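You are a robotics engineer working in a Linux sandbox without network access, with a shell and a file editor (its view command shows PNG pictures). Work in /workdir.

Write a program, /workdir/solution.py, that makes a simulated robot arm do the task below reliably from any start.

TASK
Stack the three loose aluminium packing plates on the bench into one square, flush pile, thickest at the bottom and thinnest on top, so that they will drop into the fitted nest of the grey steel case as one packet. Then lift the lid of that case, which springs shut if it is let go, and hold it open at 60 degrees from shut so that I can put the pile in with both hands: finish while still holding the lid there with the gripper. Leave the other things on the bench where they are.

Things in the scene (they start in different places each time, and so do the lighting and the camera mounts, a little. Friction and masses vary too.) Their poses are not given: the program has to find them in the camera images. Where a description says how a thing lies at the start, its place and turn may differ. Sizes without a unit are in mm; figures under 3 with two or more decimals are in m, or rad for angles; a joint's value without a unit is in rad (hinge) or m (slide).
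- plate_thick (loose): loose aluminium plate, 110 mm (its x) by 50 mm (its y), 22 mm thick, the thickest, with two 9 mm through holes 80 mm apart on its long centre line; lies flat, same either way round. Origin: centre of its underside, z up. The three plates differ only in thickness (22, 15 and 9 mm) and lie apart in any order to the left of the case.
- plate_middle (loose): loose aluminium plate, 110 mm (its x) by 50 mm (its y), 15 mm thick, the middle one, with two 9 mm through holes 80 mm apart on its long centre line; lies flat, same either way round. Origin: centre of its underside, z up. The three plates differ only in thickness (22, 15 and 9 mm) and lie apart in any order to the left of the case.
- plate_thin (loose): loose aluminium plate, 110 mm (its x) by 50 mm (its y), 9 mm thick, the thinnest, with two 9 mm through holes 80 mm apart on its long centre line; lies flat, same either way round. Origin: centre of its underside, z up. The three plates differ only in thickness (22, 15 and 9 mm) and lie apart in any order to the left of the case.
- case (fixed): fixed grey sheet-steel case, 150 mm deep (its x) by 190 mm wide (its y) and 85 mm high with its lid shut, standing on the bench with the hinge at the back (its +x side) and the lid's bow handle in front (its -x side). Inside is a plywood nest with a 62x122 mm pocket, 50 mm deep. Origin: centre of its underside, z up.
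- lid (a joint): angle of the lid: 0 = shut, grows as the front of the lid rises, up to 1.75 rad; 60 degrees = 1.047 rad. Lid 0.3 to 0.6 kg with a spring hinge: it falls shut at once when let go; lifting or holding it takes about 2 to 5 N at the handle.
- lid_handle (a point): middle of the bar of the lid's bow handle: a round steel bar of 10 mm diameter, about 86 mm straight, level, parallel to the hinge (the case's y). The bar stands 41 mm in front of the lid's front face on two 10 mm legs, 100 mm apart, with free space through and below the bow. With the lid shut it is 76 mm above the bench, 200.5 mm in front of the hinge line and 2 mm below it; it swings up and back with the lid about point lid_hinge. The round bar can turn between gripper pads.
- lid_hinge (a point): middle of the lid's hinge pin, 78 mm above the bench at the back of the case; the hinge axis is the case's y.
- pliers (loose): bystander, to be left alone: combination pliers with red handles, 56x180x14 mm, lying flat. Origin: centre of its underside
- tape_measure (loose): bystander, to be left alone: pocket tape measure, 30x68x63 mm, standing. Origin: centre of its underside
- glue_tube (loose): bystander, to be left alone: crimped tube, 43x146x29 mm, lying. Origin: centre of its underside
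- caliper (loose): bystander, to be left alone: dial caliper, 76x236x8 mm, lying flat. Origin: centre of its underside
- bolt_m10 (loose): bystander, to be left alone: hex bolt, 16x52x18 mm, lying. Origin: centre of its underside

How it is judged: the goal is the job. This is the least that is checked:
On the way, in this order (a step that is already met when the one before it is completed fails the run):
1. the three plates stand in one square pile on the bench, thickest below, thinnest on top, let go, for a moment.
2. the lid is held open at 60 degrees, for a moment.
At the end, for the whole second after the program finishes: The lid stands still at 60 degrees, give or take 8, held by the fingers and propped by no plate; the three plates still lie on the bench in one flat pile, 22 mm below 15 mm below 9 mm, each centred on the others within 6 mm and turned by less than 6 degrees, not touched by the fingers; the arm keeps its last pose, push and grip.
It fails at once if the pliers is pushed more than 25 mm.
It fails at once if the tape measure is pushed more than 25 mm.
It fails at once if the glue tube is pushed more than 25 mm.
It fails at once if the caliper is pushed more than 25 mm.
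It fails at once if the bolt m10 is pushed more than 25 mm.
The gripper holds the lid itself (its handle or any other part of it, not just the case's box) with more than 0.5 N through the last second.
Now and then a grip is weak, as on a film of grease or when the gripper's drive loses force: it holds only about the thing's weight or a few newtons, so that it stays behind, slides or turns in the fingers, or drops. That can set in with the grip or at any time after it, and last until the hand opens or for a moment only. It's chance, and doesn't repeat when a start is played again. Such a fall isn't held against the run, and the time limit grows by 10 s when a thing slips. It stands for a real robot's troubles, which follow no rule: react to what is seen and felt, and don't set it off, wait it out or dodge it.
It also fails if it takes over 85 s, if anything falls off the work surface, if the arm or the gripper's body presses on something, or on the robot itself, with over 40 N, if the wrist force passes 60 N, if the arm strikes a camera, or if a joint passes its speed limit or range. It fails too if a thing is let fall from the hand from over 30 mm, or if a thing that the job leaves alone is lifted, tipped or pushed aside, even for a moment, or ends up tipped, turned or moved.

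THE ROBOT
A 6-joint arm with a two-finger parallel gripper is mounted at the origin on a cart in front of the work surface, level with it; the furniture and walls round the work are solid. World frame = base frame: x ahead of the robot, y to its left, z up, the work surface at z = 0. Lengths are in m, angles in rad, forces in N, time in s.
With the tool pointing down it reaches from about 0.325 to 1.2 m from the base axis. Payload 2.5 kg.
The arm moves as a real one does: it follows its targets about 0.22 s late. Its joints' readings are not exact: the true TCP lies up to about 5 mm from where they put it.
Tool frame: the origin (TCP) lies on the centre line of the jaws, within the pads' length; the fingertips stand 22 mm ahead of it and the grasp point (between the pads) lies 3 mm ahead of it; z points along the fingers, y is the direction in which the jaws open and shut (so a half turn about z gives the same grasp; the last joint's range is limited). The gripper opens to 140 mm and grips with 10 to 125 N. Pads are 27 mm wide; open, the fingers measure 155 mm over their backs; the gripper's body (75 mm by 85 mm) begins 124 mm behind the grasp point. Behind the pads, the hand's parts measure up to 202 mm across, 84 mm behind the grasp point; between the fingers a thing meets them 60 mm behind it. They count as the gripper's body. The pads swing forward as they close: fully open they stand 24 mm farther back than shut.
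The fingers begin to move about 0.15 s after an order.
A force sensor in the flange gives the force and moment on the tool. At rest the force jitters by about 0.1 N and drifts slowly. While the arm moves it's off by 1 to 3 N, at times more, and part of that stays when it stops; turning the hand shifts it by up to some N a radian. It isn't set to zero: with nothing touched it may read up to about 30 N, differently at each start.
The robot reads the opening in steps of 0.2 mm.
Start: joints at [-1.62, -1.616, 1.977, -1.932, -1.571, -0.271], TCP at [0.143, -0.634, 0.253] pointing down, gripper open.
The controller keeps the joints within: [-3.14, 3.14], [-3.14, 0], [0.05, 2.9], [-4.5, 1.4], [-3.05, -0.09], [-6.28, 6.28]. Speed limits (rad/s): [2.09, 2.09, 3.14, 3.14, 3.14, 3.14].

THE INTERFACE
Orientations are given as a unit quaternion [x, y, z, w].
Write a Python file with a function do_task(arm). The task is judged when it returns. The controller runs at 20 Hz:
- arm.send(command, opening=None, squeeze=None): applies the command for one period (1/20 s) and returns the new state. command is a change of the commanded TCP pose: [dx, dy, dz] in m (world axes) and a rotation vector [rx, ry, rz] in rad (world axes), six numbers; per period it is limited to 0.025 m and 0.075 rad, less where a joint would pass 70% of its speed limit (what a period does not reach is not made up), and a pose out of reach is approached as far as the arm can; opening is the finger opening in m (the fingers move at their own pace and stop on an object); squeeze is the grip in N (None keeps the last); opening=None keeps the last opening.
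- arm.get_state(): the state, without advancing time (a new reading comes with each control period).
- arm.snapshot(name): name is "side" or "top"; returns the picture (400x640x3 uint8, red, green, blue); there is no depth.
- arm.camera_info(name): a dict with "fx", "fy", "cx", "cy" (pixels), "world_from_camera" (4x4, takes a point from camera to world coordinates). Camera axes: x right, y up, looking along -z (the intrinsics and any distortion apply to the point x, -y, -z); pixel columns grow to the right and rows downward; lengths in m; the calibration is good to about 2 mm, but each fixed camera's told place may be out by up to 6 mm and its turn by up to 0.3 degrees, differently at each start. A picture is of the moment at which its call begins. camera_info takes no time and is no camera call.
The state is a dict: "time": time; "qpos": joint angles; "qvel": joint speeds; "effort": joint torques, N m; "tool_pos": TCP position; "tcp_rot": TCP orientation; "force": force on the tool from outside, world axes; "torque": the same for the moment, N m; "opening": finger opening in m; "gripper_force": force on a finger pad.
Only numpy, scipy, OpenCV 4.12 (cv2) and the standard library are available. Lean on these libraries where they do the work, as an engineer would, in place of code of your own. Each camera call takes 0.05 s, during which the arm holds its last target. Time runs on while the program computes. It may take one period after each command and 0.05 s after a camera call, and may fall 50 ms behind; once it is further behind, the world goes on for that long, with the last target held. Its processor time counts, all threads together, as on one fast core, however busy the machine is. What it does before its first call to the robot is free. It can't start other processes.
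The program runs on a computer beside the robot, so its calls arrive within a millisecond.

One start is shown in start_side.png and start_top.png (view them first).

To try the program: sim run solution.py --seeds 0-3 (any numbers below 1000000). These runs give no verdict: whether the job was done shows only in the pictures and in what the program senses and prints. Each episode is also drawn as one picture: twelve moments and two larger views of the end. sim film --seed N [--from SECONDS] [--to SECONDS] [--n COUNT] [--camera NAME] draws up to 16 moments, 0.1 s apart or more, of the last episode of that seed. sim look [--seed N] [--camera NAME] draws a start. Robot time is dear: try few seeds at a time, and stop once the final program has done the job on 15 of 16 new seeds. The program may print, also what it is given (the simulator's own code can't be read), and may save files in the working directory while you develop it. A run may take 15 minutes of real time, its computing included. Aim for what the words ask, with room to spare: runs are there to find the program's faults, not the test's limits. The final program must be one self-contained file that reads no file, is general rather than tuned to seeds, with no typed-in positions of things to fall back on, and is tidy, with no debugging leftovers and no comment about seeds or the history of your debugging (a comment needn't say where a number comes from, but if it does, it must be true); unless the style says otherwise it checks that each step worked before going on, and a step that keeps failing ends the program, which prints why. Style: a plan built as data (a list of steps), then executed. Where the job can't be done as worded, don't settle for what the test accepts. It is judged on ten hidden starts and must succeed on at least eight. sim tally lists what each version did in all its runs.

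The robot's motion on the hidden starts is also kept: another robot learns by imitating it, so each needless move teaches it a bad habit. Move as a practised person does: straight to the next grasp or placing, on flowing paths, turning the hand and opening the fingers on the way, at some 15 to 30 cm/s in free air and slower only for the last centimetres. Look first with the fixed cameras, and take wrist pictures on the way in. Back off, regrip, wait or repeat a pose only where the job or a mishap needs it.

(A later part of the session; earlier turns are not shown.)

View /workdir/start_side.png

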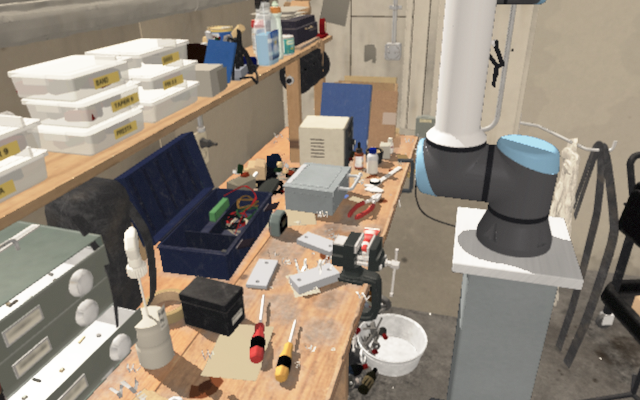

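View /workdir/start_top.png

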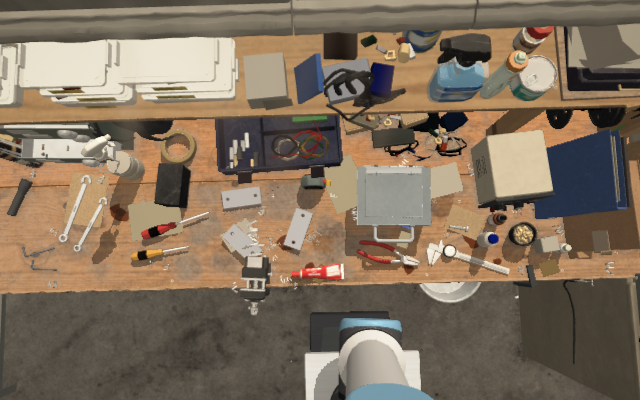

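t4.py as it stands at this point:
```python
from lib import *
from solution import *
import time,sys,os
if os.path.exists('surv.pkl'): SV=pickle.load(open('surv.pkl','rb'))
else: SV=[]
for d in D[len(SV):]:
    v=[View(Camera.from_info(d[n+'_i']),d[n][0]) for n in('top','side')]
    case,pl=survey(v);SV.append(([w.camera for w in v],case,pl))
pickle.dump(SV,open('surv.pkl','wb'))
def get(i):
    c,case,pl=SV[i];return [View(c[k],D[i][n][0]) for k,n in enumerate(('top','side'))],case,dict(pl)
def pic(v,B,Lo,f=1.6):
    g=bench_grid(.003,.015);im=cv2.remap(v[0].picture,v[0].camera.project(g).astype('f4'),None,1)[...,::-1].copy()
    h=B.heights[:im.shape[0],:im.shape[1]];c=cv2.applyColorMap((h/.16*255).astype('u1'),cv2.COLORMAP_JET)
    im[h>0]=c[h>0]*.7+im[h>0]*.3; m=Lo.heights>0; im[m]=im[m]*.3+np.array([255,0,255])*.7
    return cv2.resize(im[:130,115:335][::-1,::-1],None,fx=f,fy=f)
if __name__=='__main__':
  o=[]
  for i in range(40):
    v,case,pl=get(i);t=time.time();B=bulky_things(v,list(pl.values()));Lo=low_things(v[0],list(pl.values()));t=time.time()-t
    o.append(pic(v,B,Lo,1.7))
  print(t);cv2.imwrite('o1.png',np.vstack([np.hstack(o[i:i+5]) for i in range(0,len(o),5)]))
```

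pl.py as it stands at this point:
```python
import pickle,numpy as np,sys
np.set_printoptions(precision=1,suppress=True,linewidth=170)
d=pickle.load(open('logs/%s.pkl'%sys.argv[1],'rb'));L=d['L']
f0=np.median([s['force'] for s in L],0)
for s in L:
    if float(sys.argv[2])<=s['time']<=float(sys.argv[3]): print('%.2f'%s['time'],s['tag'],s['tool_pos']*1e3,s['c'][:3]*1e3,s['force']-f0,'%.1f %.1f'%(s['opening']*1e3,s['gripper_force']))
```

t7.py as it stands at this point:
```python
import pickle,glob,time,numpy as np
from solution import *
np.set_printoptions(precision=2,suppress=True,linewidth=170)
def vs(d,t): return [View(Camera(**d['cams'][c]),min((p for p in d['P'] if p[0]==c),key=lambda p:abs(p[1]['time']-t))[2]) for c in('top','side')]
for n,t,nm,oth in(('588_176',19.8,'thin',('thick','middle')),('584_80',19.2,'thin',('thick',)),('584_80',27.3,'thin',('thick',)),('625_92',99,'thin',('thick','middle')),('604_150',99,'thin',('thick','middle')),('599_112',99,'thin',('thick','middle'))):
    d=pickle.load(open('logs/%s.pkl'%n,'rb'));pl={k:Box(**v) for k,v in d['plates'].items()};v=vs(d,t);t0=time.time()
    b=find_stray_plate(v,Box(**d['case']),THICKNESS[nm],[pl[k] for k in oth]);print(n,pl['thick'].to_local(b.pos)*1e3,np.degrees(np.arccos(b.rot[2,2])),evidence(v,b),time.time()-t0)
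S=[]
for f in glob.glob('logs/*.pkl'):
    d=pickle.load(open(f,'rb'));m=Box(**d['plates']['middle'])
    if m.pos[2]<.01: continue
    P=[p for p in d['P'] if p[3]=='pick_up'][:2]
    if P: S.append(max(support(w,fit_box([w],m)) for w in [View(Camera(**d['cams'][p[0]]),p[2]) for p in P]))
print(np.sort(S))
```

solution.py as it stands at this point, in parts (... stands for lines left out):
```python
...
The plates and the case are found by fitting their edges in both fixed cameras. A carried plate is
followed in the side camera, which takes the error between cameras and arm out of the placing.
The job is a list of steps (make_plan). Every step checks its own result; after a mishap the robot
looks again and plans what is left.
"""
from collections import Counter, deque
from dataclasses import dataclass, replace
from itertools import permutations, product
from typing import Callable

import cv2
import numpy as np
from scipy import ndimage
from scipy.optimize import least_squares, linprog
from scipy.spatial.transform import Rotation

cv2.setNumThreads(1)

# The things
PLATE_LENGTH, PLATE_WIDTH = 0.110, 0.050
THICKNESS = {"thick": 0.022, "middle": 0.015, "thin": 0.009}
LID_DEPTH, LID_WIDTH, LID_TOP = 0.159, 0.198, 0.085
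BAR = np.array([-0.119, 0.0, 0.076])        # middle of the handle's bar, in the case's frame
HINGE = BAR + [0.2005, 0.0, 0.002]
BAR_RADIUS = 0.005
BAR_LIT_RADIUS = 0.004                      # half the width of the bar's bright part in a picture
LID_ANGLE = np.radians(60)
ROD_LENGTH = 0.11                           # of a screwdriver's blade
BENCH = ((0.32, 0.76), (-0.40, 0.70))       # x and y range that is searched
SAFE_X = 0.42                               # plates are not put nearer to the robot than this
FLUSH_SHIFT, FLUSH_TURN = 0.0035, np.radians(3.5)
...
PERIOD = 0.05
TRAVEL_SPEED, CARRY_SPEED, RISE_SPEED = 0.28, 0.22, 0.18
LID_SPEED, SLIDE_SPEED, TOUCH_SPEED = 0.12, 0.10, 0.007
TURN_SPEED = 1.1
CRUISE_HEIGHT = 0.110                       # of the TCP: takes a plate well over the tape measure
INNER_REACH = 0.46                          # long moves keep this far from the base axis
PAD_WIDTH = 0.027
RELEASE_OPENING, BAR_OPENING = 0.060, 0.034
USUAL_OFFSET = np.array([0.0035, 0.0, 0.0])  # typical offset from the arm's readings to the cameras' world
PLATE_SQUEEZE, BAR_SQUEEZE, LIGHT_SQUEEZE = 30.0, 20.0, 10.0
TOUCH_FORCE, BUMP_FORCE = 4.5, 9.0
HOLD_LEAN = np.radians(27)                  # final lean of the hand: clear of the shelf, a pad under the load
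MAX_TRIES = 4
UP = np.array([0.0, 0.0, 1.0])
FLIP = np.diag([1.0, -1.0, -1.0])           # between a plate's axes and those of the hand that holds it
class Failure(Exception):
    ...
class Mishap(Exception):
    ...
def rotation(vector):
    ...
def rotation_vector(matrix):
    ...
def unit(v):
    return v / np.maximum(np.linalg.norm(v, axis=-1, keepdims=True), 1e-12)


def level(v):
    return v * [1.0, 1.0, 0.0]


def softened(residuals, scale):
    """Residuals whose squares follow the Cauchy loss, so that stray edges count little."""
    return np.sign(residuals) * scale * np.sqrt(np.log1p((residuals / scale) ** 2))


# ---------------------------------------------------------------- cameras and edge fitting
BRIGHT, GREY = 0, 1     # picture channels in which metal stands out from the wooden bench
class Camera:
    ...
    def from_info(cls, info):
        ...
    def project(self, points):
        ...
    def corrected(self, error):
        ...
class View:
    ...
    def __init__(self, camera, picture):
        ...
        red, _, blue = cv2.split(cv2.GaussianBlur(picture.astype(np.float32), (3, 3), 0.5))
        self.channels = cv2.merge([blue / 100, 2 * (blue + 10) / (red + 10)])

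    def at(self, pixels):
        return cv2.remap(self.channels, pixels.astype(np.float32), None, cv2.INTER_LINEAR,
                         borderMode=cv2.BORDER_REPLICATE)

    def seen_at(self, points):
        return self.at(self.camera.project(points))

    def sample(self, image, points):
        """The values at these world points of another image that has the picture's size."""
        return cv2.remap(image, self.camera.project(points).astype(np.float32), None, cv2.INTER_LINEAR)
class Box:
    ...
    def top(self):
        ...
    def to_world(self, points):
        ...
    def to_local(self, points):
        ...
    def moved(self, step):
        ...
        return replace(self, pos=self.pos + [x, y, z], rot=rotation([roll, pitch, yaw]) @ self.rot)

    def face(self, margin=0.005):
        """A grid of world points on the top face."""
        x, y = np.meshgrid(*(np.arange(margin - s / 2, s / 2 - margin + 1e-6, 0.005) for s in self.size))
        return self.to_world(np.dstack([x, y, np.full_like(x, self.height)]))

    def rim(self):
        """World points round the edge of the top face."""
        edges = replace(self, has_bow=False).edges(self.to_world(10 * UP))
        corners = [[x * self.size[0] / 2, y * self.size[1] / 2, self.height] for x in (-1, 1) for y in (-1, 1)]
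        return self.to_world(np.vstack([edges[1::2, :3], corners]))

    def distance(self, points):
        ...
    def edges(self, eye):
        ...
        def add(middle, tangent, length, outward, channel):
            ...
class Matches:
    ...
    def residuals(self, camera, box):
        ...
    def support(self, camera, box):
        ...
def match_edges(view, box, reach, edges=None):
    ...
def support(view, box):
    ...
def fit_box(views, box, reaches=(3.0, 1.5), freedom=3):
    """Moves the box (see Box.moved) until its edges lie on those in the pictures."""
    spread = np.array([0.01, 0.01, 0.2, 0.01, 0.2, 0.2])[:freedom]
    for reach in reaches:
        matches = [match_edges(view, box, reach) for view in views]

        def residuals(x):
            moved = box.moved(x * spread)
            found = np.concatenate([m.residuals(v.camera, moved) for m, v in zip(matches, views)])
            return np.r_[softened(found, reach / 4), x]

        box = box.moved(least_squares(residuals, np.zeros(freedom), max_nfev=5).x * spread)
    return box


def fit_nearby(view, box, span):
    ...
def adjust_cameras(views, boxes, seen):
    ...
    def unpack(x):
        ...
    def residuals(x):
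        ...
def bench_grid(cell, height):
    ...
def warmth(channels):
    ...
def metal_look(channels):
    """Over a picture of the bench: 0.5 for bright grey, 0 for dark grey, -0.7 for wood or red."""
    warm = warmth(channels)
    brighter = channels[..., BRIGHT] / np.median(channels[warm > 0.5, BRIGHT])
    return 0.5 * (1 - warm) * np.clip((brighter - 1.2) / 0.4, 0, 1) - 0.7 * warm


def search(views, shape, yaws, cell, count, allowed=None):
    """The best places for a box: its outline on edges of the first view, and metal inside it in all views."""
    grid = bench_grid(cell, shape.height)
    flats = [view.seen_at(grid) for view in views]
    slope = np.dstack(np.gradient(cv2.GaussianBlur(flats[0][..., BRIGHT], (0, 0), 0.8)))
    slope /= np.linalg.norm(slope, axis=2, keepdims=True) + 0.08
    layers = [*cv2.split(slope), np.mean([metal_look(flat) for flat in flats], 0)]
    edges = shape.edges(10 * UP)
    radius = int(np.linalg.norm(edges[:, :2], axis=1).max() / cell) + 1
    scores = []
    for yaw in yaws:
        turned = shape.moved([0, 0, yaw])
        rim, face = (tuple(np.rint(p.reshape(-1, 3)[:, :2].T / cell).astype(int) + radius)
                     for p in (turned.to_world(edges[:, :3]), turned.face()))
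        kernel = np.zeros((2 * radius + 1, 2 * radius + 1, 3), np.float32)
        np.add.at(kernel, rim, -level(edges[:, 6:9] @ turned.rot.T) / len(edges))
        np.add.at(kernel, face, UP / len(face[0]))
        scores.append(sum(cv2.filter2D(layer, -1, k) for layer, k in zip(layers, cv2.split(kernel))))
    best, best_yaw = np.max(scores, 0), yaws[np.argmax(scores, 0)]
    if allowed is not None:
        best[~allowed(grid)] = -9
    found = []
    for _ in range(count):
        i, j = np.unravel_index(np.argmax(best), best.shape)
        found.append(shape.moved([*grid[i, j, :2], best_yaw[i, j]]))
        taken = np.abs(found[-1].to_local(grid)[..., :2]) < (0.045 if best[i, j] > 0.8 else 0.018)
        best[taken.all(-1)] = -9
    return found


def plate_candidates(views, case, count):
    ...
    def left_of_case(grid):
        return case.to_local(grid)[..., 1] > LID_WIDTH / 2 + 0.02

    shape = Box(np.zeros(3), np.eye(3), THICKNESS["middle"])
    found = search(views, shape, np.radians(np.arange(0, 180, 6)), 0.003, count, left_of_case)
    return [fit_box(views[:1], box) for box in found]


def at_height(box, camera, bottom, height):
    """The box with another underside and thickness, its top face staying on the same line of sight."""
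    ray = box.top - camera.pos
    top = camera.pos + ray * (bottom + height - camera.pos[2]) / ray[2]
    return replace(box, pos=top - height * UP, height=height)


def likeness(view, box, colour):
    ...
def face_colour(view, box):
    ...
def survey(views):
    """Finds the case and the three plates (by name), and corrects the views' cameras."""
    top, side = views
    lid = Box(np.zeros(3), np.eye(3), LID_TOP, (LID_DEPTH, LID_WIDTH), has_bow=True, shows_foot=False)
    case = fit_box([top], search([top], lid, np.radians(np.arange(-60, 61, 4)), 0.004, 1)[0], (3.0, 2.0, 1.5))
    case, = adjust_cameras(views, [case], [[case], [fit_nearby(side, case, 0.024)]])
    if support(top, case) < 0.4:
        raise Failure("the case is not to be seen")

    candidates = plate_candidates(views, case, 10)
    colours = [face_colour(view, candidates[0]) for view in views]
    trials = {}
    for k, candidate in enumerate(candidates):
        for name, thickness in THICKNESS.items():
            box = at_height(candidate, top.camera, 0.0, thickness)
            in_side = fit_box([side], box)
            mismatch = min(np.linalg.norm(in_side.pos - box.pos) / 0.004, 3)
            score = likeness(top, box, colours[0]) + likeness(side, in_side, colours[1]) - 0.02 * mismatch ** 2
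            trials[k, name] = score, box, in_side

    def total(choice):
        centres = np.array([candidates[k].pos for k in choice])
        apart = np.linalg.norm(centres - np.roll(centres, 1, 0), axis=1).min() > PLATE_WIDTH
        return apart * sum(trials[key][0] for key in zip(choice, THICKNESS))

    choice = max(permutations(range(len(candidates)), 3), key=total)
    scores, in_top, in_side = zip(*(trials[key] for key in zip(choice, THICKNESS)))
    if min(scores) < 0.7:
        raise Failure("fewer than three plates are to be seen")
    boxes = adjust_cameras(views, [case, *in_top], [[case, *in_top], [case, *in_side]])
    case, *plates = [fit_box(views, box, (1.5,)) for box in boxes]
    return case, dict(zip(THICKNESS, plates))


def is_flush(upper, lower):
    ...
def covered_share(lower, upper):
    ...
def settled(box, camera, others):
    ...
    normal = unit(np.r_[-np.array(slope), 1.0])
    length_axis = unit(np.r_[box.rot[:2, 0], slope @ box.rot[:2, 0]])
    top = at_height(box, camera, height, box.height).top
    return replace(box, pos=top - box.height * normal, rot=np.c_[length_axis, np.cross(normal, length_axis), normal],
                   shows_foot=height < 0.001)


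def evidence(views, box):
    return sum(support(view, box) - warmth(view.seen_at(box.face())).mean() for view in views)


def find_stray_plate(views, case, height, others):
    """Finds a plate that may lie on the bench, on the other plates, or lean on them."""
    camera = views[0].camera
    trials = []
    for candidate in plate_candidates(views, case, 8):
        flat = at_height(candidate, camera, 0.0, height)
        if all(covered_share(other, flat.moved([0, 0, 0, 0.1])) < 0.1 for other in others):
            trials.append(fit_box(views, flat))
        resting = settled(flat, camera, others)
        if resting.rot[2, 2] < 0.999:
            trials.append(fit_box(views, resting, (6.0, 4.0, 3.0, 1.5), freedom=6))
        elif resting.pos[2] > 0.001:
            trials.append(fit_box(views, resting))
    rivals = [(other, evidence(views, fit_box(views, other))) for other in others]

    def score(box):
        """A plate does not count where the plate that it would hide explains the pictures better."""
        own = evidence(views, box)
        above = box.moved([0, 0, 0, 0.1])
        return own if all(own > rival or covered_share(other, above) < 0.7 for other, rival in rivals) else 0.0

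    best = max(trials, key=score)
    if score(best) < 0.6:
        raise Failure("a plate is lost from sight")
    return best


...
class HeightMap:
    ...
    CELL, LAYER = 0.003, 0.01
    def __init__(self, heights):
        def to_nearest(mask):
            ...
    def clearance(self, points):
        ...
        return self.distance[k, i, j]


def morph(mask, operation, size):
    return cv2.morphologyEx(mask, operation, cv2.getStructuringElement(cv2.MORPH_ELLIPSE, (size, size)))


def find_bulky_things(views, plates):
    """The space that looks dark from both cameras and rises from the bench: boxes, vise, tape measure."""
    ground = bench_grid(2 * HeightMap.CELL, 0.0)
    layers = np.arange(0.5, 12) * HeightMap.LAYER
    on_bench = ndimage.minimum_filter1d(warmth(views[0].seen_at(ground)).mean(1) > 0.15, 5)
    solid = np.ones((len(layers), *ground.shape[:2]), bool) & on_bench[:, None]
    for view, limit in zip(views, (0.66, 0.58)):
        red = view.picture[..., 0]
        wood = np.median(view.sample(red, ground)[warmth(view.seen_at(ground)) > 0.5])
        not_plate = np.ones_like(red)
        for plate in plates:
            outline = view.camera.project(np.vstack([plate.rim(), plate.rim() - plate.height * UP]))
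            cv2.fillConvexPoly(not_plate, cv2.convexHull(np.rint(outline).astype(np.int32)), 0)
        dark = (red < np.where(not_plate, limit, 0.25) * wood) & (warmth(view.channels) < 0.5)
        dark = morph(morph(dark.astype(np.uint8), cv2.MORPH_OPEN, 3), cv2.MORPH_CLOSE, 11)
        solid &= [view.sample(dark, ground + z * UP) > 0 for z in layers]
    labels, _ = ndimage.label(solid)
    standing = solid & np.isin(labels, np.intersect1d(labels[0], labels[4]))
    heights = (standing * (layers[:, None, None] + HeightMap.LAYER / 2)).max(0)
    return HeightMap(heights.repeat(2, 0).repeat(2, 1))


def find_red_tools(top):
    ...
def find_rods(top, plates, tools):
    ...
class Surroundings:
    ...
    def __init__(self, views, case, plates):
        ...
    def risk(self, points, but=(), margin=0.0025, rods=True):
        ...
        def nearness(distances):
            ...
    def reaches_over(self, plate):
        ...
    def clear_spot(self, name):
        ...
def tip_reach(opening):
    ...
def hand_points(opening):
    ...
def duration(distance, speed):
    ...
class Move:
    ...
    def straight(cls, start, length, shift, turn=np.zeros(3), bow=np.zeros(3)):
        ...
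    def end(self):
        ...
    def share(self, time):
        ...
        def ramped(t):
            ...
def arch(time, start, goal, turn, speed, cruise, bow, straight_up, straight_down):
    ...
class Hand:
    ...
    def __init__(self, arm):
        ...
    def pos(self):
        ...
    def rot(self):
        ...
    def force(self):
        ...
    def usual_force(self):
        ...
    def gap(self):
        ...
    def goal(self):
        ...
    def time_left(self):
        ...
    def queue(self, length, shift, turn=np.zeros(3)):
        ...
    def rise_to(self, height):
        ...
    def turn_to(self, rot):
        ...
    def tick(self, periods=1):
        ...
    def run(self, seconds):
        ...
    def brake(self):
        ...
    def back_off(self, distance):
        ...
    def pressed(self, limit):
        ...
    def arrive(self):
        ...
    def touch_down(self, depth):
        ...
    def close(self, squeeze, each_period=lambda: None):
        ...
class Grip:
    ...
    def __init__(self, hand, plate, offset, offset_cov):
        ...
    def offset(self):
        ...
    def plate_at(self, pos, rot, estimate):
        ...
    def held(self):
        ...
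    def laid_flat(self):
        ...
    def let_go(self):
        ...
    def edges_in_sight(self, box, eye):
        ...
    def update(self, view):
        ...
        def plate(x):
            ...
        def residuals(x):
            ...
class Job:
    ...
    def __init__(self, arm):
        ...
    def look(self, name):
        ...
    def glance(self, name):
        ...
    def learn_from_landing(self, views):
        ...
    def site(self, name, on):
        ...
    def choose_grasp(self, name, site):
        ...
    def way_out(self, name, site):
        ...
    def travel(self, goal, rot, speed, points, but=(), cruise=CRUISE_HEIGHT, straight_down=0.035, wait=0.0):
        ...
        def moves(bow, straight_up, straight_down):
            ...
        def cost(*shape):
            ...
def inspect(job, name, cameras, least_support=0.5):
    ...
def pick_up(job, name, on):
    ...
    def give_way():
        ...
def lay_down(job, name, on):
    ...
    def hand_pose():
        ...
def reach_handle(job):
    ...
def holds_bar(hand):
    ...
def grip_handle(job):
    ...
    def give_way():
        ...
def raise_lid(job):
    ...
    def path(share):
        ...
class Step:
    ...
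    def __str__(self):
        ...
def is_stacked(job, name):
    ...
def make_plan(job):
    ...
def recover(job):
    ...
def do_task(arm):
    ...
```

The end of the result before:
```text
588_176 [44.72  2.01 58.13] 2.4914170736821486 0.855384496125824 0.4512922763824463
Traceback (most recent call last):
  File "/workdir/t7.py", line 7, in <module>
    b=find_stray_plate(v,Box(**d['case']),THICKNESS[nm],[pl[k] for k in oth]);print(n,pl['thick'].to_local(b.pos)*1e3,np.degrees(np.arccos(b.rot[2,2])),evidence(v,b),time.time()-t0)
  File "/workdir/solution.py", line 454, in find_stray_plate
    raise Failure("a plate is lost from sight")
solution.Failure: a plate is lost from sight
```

```bash
cd /workdir; cat > t8.py <<'E'
import pickle,glob,time,numpy as np,cv2
from solution import *
import solution as S
np.set_printoptions(precision=1,suppress=True,linewidth=170)
def vs(d,t): return [View(Camera(**d['cams'][c]),min((p for p in d['P'] if p[0]==c),key=lambda p:abs(p[1]['time']-t))[2]) for c in('top','side')]
ev=S.evidence;o=[]
for n,t,nm,oth in(('588_176',19.8,'thin',('thick','middle')),('584_80',19.2,'thin',('thick',)),('584_80',27.3,'thin',('thick',))):
    d=pickle.load(open('logs/%s.pkl'%n,'rb'));pl={k:Box(**v) for k,v in d['plates'].items()};v=vs(d,t);print(n)
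    print([ (pl['thick'].to_local(c.pos)[:2]*1e3) for c in plate_candidates(v,Box(**d['case']),8)])
    def e(views,b):
        r=ev(views,b)
        if np.linalg.norm(b.pos-pl['thick'].pos)<.13: print('  ',pl['thick'].to_local(b.pos)*1e3,'tilt %.0f ev %.2f'%(np.degrees(np.arccos(b.rot[2,2])),r))
        return r
    S.evidence=e
    try: b=find_stray_plate(v,Box(**d['case']),THICKNESS[nm],[pl[k] for k in oth])
    except Failure: b=pl['thick']
    for w in v:
        k=np.rint(w.camera.project(pl['thick'].pos+[0,.03,0])).astype(int)-[45,40]
        im=cv2.resize(w.picture[k[1]:k[1]+80,k[0]:k[0]+90,::-1],None,fx=7,fy=7,interpolation=cv2.INTER_CUBIC)
        for q in w.camera.project(b.to_world(b.edges(w.camera.pos)[:,:3])): cv2.circle(im,tuple(((q-k+.5)*7).astype(int).tolist()),1,(0,0,255),1)
        o.append(im)
cv2.imwrite('s.png',np.vstack([np.hstack(o[::2]),np.hstack(o[1::2])]))
E
python3 t8.py
```

View /workdir/s.png

```text
588_176
[array([56.9, -3.4]), array([ 3.3, -2.4]), array([112.8,  -1.7]), array([-52. ,  29.5]), array([-66.1,  76.4]), array([-49.5, 151.1]), array([ 209.8, -270.4]), array([-34.8,   5.9])]
   [ 1.4 -1.5  0. ] tilt 0 ev 0.73
   [-0.6  0.  22. ] tilt 0 ev 1.00
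   [44.7  2.  58.1] tilt 2 ev 0.86
   [-1.5  1.  37. ] tilt 0 ev 0.79
   [112.   -0.5  -0. ] tilt 0 ev 0.30
   [-55.1  25.2  31.6] tilt 58 ev 0.29
   [-66.7  79.   -0. ] tilt 0 ev 0.28
   [-67.8  71.1  17.2] tilt 24 ev 0.12
   [-37.2   7.8  37. ] tilt 0 ev 0.07
   [44.7  2.  58.1] tilt 2 ev 0.86
584_80
[array([1.7, 0.7]), array([-51.3, -12.9]), array([ -31. , -100.8]), array([-44.1,  12.3]), array([-94.8,  32.2]), array([-54.3,  11.6]), array([-91.9,   4.6]), array([-47.2,  30.6])]
   [0.2 0.2 0. ] tilt 0 ev 1.20
   [-2.1  5.  22. ] tilt 0 ev 0.78
   [-52.9 -13.2  22. ] tilt 0 ev -0.00
   [ -29.1 -101.    -0. ] tilt 0 ev 0.19
   [-45.9  10.8  22. ] tilt 0 ev 0.22
   [-94.8  34.9  -0. ] tilt 0 ev 0.28
   [-56.2  11.4  22. ] tilt 0 ev 0.24
   [-91.4   5.7  -0. ] tilt 0 ev 0.31
   [-48.9  26.1  25.9] tilt 36 ev 0.21
   [-91.4   5.7  -0. ] tilt 0 ev 0.31
584_80
[array([2.2, 9.8]), array([-51.8,   7.9]), array([-65.3,   7.3]), array([ -31.1, -100.7]), array([-94.9,  32.1]), array([-91.9,   4.6]), array([-20.9, -85.1]), array([-51.9, -10.1])]
   [0.5 4.4 0. ] tilt 0 ev 0.79
   [-1.8  8.9 22. ] tilt 0 ev 1.70
   [-53.6   7.2  22. ] tilt 0 ev 0.61
   [-52.4   7.2  18.3] tilt 4 ev 0.72
   [ -29.2 -100.9   -0. ] tilt 0 ev 0.21
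   [-94.7  33.   -0. ] tilt 0 ev 0.26
   [-91.5   5.7  -0. ] tilt 0 ev 0.33
   [-19.1 -85.7  -0. ] tilt 0 ev 0.15
   [-53.3  -7.9  22. ] tilt 0 ev -0.03
   [-1.8  8.9 22. ] tilt 0 ev 1.70
```

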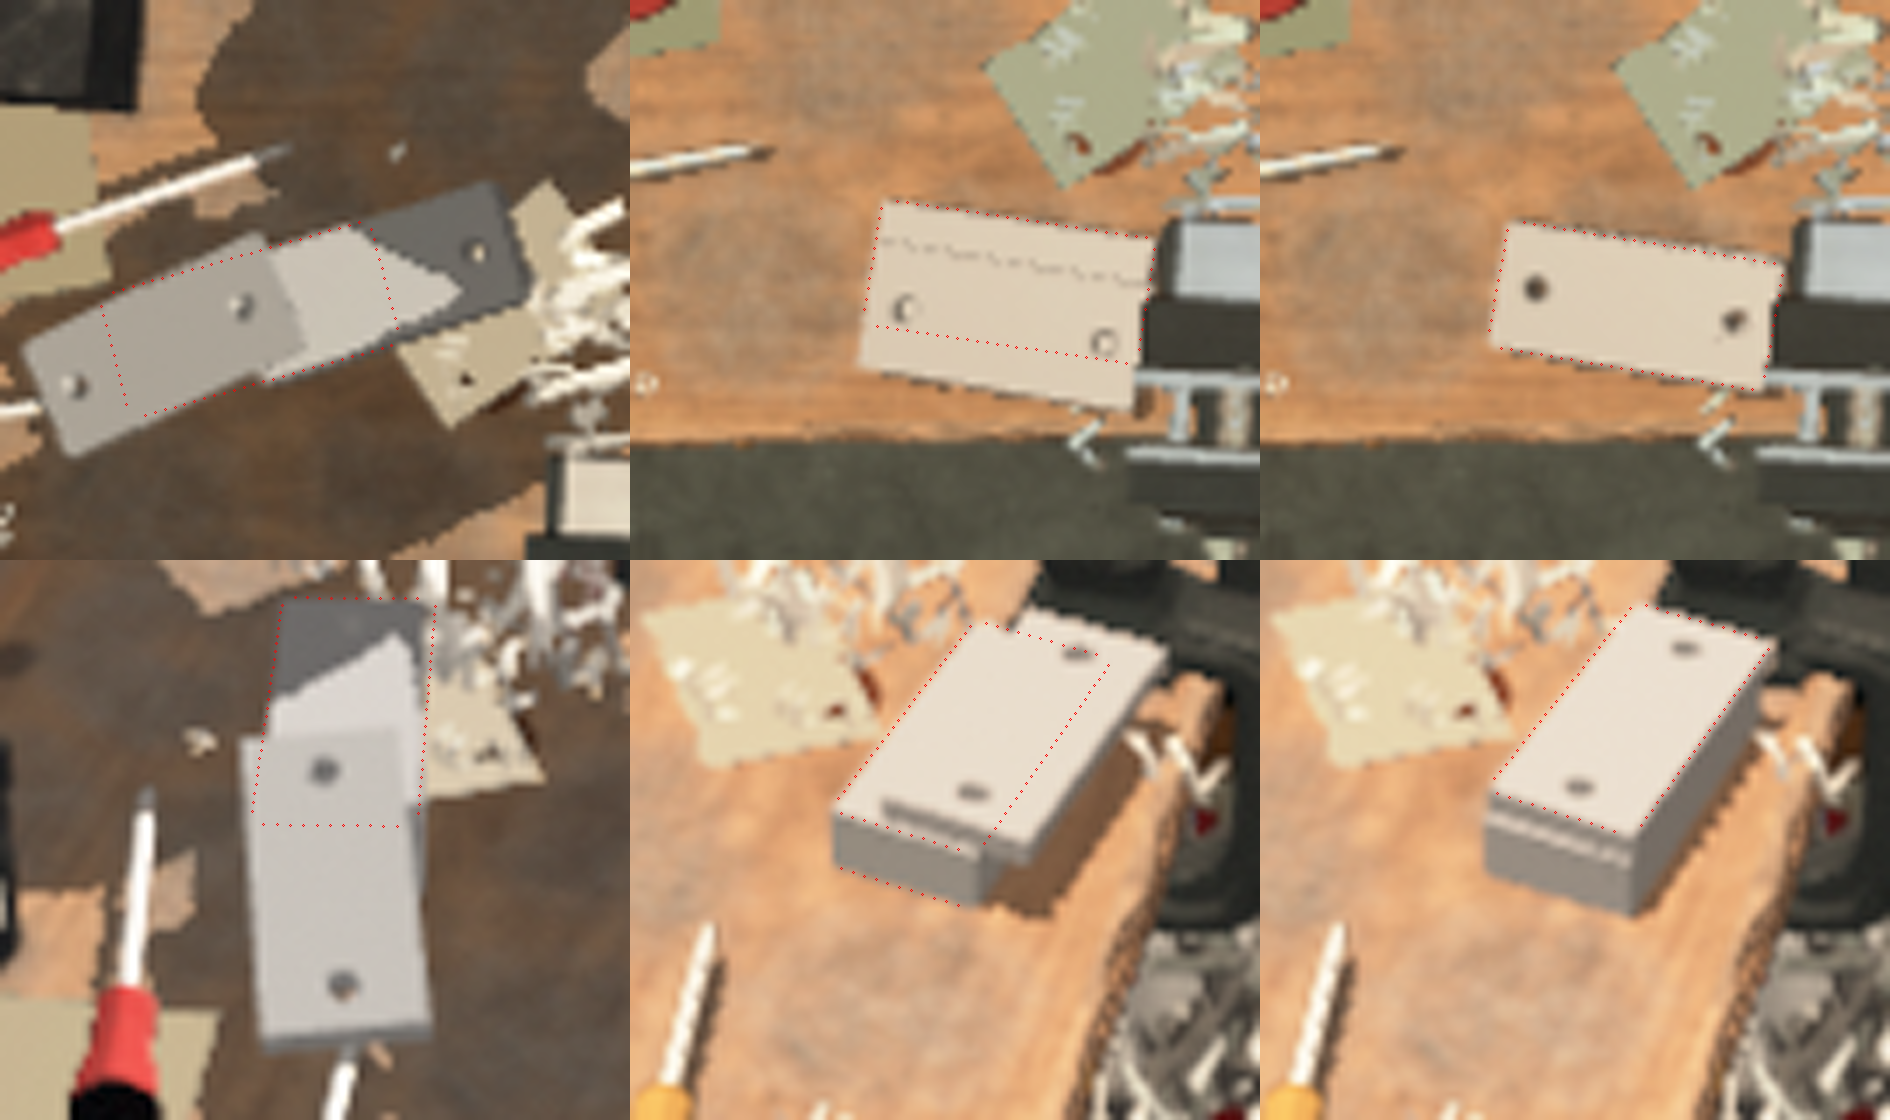

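```bash
cd /workdir; python3 - <<'E'
s=open('solution.py').read()
s=s.replace("THICKNESS = {","HOLE_SPACING = 0.080\nTHICKNESS = {",1)
s=s.replace('''    def rim(self):''','''    def holes(self):
        return self.to_world(np.array([[[x * HOLE_SPACING / 2, 0.0, self.height] for x in (-1, 1)]]))

    def rim(self):''')
s=s.replace('''    def seen_at(self, points):''','''    @cached_property
    def spots(self):
        """Near 1 on and just round small dark spots, such as the holes of a plate."""
        bright = self.channels[..., BRIGHT]
        depth = morph(bright, cv2.MORPH_BLACKHAT, 7) / (bright + 0.2)
        return np.clip(morph(depth, cv2.MORPH_DILATE, 3) / 0.15 - 0.2, 0, 1)

    def seen_at(self, points):''')
s=s.replace("from itertools","from functools import cached_property\nfrom itertools")
m=s[s.index('def morph'):s.index('def find_bulky')];s=s.replace(m,'');s=s.replace('def softened',m+'def softened')
a=s.index('def search');b=s.index('def at_height')
s=s[:a]+'''def search(views, shape, yaws, cell, count, allowed=None, exact_height=False):
    """The best places for a box: its outline on edges, metal inside it and, for a plate, its holes on spots.

    Edges and spots are taken from the first view, or from all if the shape's height is exact.
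    """
    grid = bench_grid(cell, shape.height)
    sharp = views if exact_height else views[:1]
    slopes = np.array([np.gradient(cv2.GaussianBlur(v.seen_at(grid)[..., BRIGHT], (0, 0), 0.8)) for v in sharp])
    slope = np.mean(slopes / (np.linalg.norm(slopes, axis=1, keepdims=True) + 0.08), 0)
    metal = np.mean([metal_look(view.seen_at(grid)) for view in views], 0)
    spots = np.mean([view.sample(view.spots, grid) for view in sharp], 0)
    edges = shape.edges(10 * UP)
    radius = int(np.linalg.norm(edges[:, :2], axis=1).max() / cell) + 1
    scores = []
    for yaw in yaws:
        turned = shape.moved([0, 0, yaw])
        rim, face = (tuple(np.rint(p.reshape(-1, 3)[:, :2].T / cell).astype(int) + radius)
                     for p in (turned.to_world(edges[:, :3]), turned.face()))
        kernel = np.zeros((2 * radius + 1, 2 * radius + 1, 3), np.float32)
        np.add.at(kernel, rim, -level(edges[:, 6:9] @ turned.rot.T) / len(edges))
        np.add.at(kernel, face, UP / len(face[0]))
        score = sum(cv2.filter2D(layer, -1, k) for layer, k in zip((*slope, metal), cv2.split(kernel)))
        if not shape.has_bow:
            score += 0.25 * np.minimum(*(np.roll(spots, np.rint(hole[:2] / cell).astype(int), (0, 1))
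                                         for hole in turned.holes()[0]))
        scores.append(score)
    best, best_yaw = np.max(scores, 0), yaws[np.argmax(scores, 0)]
    if allowed is not None:
        best[~allowed(grid)] = -9
    found = []
    for _ in range(count):
        i, j = np.unravel_index(np.argmax(best), best.shape)
        found.append(shape.moved([*grid[i, j, :2], best_yaw[i, j]]))
        certain = best[i, j] > 0.8 and not exact_height
        best[(np.abs(found[-1].to_local(grid)[..., :2]) < (0.045 if certain else 0.015)).all(-1)] = -9
    return found


def plate_candidates(views, case, height, count, exact_height=False):
    """Places left of the case that look like a plate with its top at this height."""
    def left_of_case(grid):
        return case.to_local(grid)[..., 1] > LID_WIDTH / 2 + 0.02

    shape = Box(np.zeros(3), np.eye(3), height)
    return search(views, shape, np.radians(np.arange(0, 180, 6)), 0.003, count, left_of_case, exact_height)


'''+s[b:]
s=s.replace('candidates = plate_candidates(views, case, 10)','candidates = [fit_box([top], box) for box in plate_candidates(views, case, THICKNESS["middle"], 10)]')
a=s.index('def evidence');b=s.index('    rivals =')
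s=s[:a]+'''def evidence(views, box):
    """How well the pictures show a plate there with nothing on top of it."""
    return sum(support(view, box) + 0.3 * view.sample(view.spots, box.holes()).min()
               - warmth(view.seen_at(box.face())).mean() for view in views)


def find_stray_plate(views, case, height, others):
    """Finds a plate that may lie on the bench, on the other plates, or lean on them."""
    camera = views[0].camera
    pile = max(other.top[2] for other in others)
    trials = []
    for candidate in (plate_candidates(views, case, height, 6)
                      + plate_candidates(views, case, pile + height, 4, exact_height=True)):
        flat = at_height(candidate, camera, 0.0, height)
        if all(covered_share(other, flat.moved([0, 0, 0, 0.1])) < 0.1 for other in others):
            trials.append(fit_box(views, flat))
        resting = settled(at_height(candidate, camera, pile / 2, height), camera, others)
        if resting.rot[2, 2] < 0.999:
            resting = settled(fit_box(views[:1], resting), camera, others)
            trials.append(fit_box(views, resting, (4.0, 3.0, 1.5), freedom=6))
        elif resting.pos[2] > 0.001:
            trials.append(fit_box(views, resting))
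'''+s[b:]
s=s.replace("0.2, 0.01, 0.2, 0.2])[:freedom]","0.2, 0.003, 0.1, 0.1])[:freedom]")
s=s.replace("if score(best) < 0.6:","if score(best) < 0.8:")
open('solution.py','w').write(s)
E
sed -i '/plate_candidates/d' t8.py; python3 t8.py; sed -i "s/('584_80',27.3,'thin',('thick',)),//" t7.py; python3 t7.py;  OMP_NUM_THREADS=1 OPENBLAS_NUM_THREADS=1 python3 - <<'E'
from t4 import *
for i,d in enumerate(D):
    v=[View(Camera.from_info(d[n+'_i']),d[n][0]) for n in('top','side')];case,pl=survey(v)
    print('%.1f'%max(np.linalg.norm(pl[k].pos-SV[i][2][k].pos)*1e3 for k in pl),end=' ')
E
```

View /workdir/s.png

```text
588_176
   [ 1.4 -1.5  0. ] tilt 0 ev 0.73
   [-0.6  0.  22. ] tilt 0 ev 1.00
   [93.4 -1.7 27.1] tilt 25 ev 1.38
   [14.3  6.6 37. ] tilt 0 ev 0.89
   [-36.   39.8  25.1] tilt 45 ev 0.25
   [87.9 -2.4 28.6] tilt 14 ev 1.95
   [79.9 -2.  36.6] tilt 38 ev 0.97
   [47.4 -0.6 37. ] tilt 0 ev 0.72
   [111.4  -1.   -0. ] tilt 0 ev 0.28
   [93.3 -1.7 27.2] tilt 25 ev 1.37
   [87.9 -2.4 28.6] tilt 14 ev 1.95
584_80
   [0.2 0.2 0. ] tilt 0 ev 1.20
   [-2.3 17.2 22. ] tilt 0 ev 1.62
   [-34.4 -94.6  -0. ] tilt 0 ev 0.17
   [-91.4   5.8  -0. ] tilt 0 ev 0.58
   [-53.4 -13.4  22. ] tilt 0 ev -0.03
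   [-2.2 17.2 22. ] tilt 0 ev 1.62
   [-1.3  3.9 22. ] tilt 0 ev 0.51
   [-1.5 28.  19.9] tilt 31 ev 0.47
   [-19.7  17.5  22. ] tilt 0 ev 0.57
   [-2.3 17.2 22. ] tilt 0 ev 1.62
584_80
   [0.5 4.4 0. ] tilt 0 ev 1.09
   [-1.8  8.9 22. ] tilt 0 ev 2.30
   [-53.3   7.5  22. ] tilt 0 ev 0.60
   [-56.5   6.6  24. ] tilt 7 ev 0.55
   [-34.3 -94.6  -0. ] tilt 0 ev 0.20
   [-91.4   5.6  -0. ] tilt 0 ev 0.61
   [-1.7  8.9 22. ] tilt 0 ev 2.29
   [12.7  8.8 22. ] tilt 0 ev 1.20
   [-20.4   9.4  22. ] tilt 0 ev 1.12
   [ 0.6 21.2 22. ] tilt 0 ev 0.60
   [-1.8  8.9 22. ] tilt 0 ev 2.30
588_176 [87.92 -2.39 28.64] 14.037926791978856 1.9497355805684702 0.7056076526641846
584_80 [-2.26 17.24 22.  ] 0.0 1.6172027136281781 0.6268215179443359
625_92 [-3.1  -0.82 37.  ] 0.0 2.3356076456363306 0.581601619720459
604_150 [ 0.06 -1.02 37.  ] 0.0 2.2436177773757784 0.6018598079681396
599_112 [ 1.03 -0.06 37.  ] 0.0 1.760406879698174 0.648909330368042
[0.39 0.47 0.54 0.6  0.66 0.66 0.69 0.71 0.72 0.73 0.73 0.77 0.88 0.91 0.92 0.94 0.96 0.97 0.98]
0.0 0.0 0.0 0.0 0.0 0.0 0.0 0.0 0.0 0.0 0.0 0.0 0.0 0.0 0.0 0.0 0.0 0.0 0.0 0.1 0.0 0.1 0.0 0.0 0.4 0.0 0.0 0.0 0.0 0.0 0.0 27.1 0.0 0.0 0.0 0.0 0.0 0.0 0.0 0.0
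```

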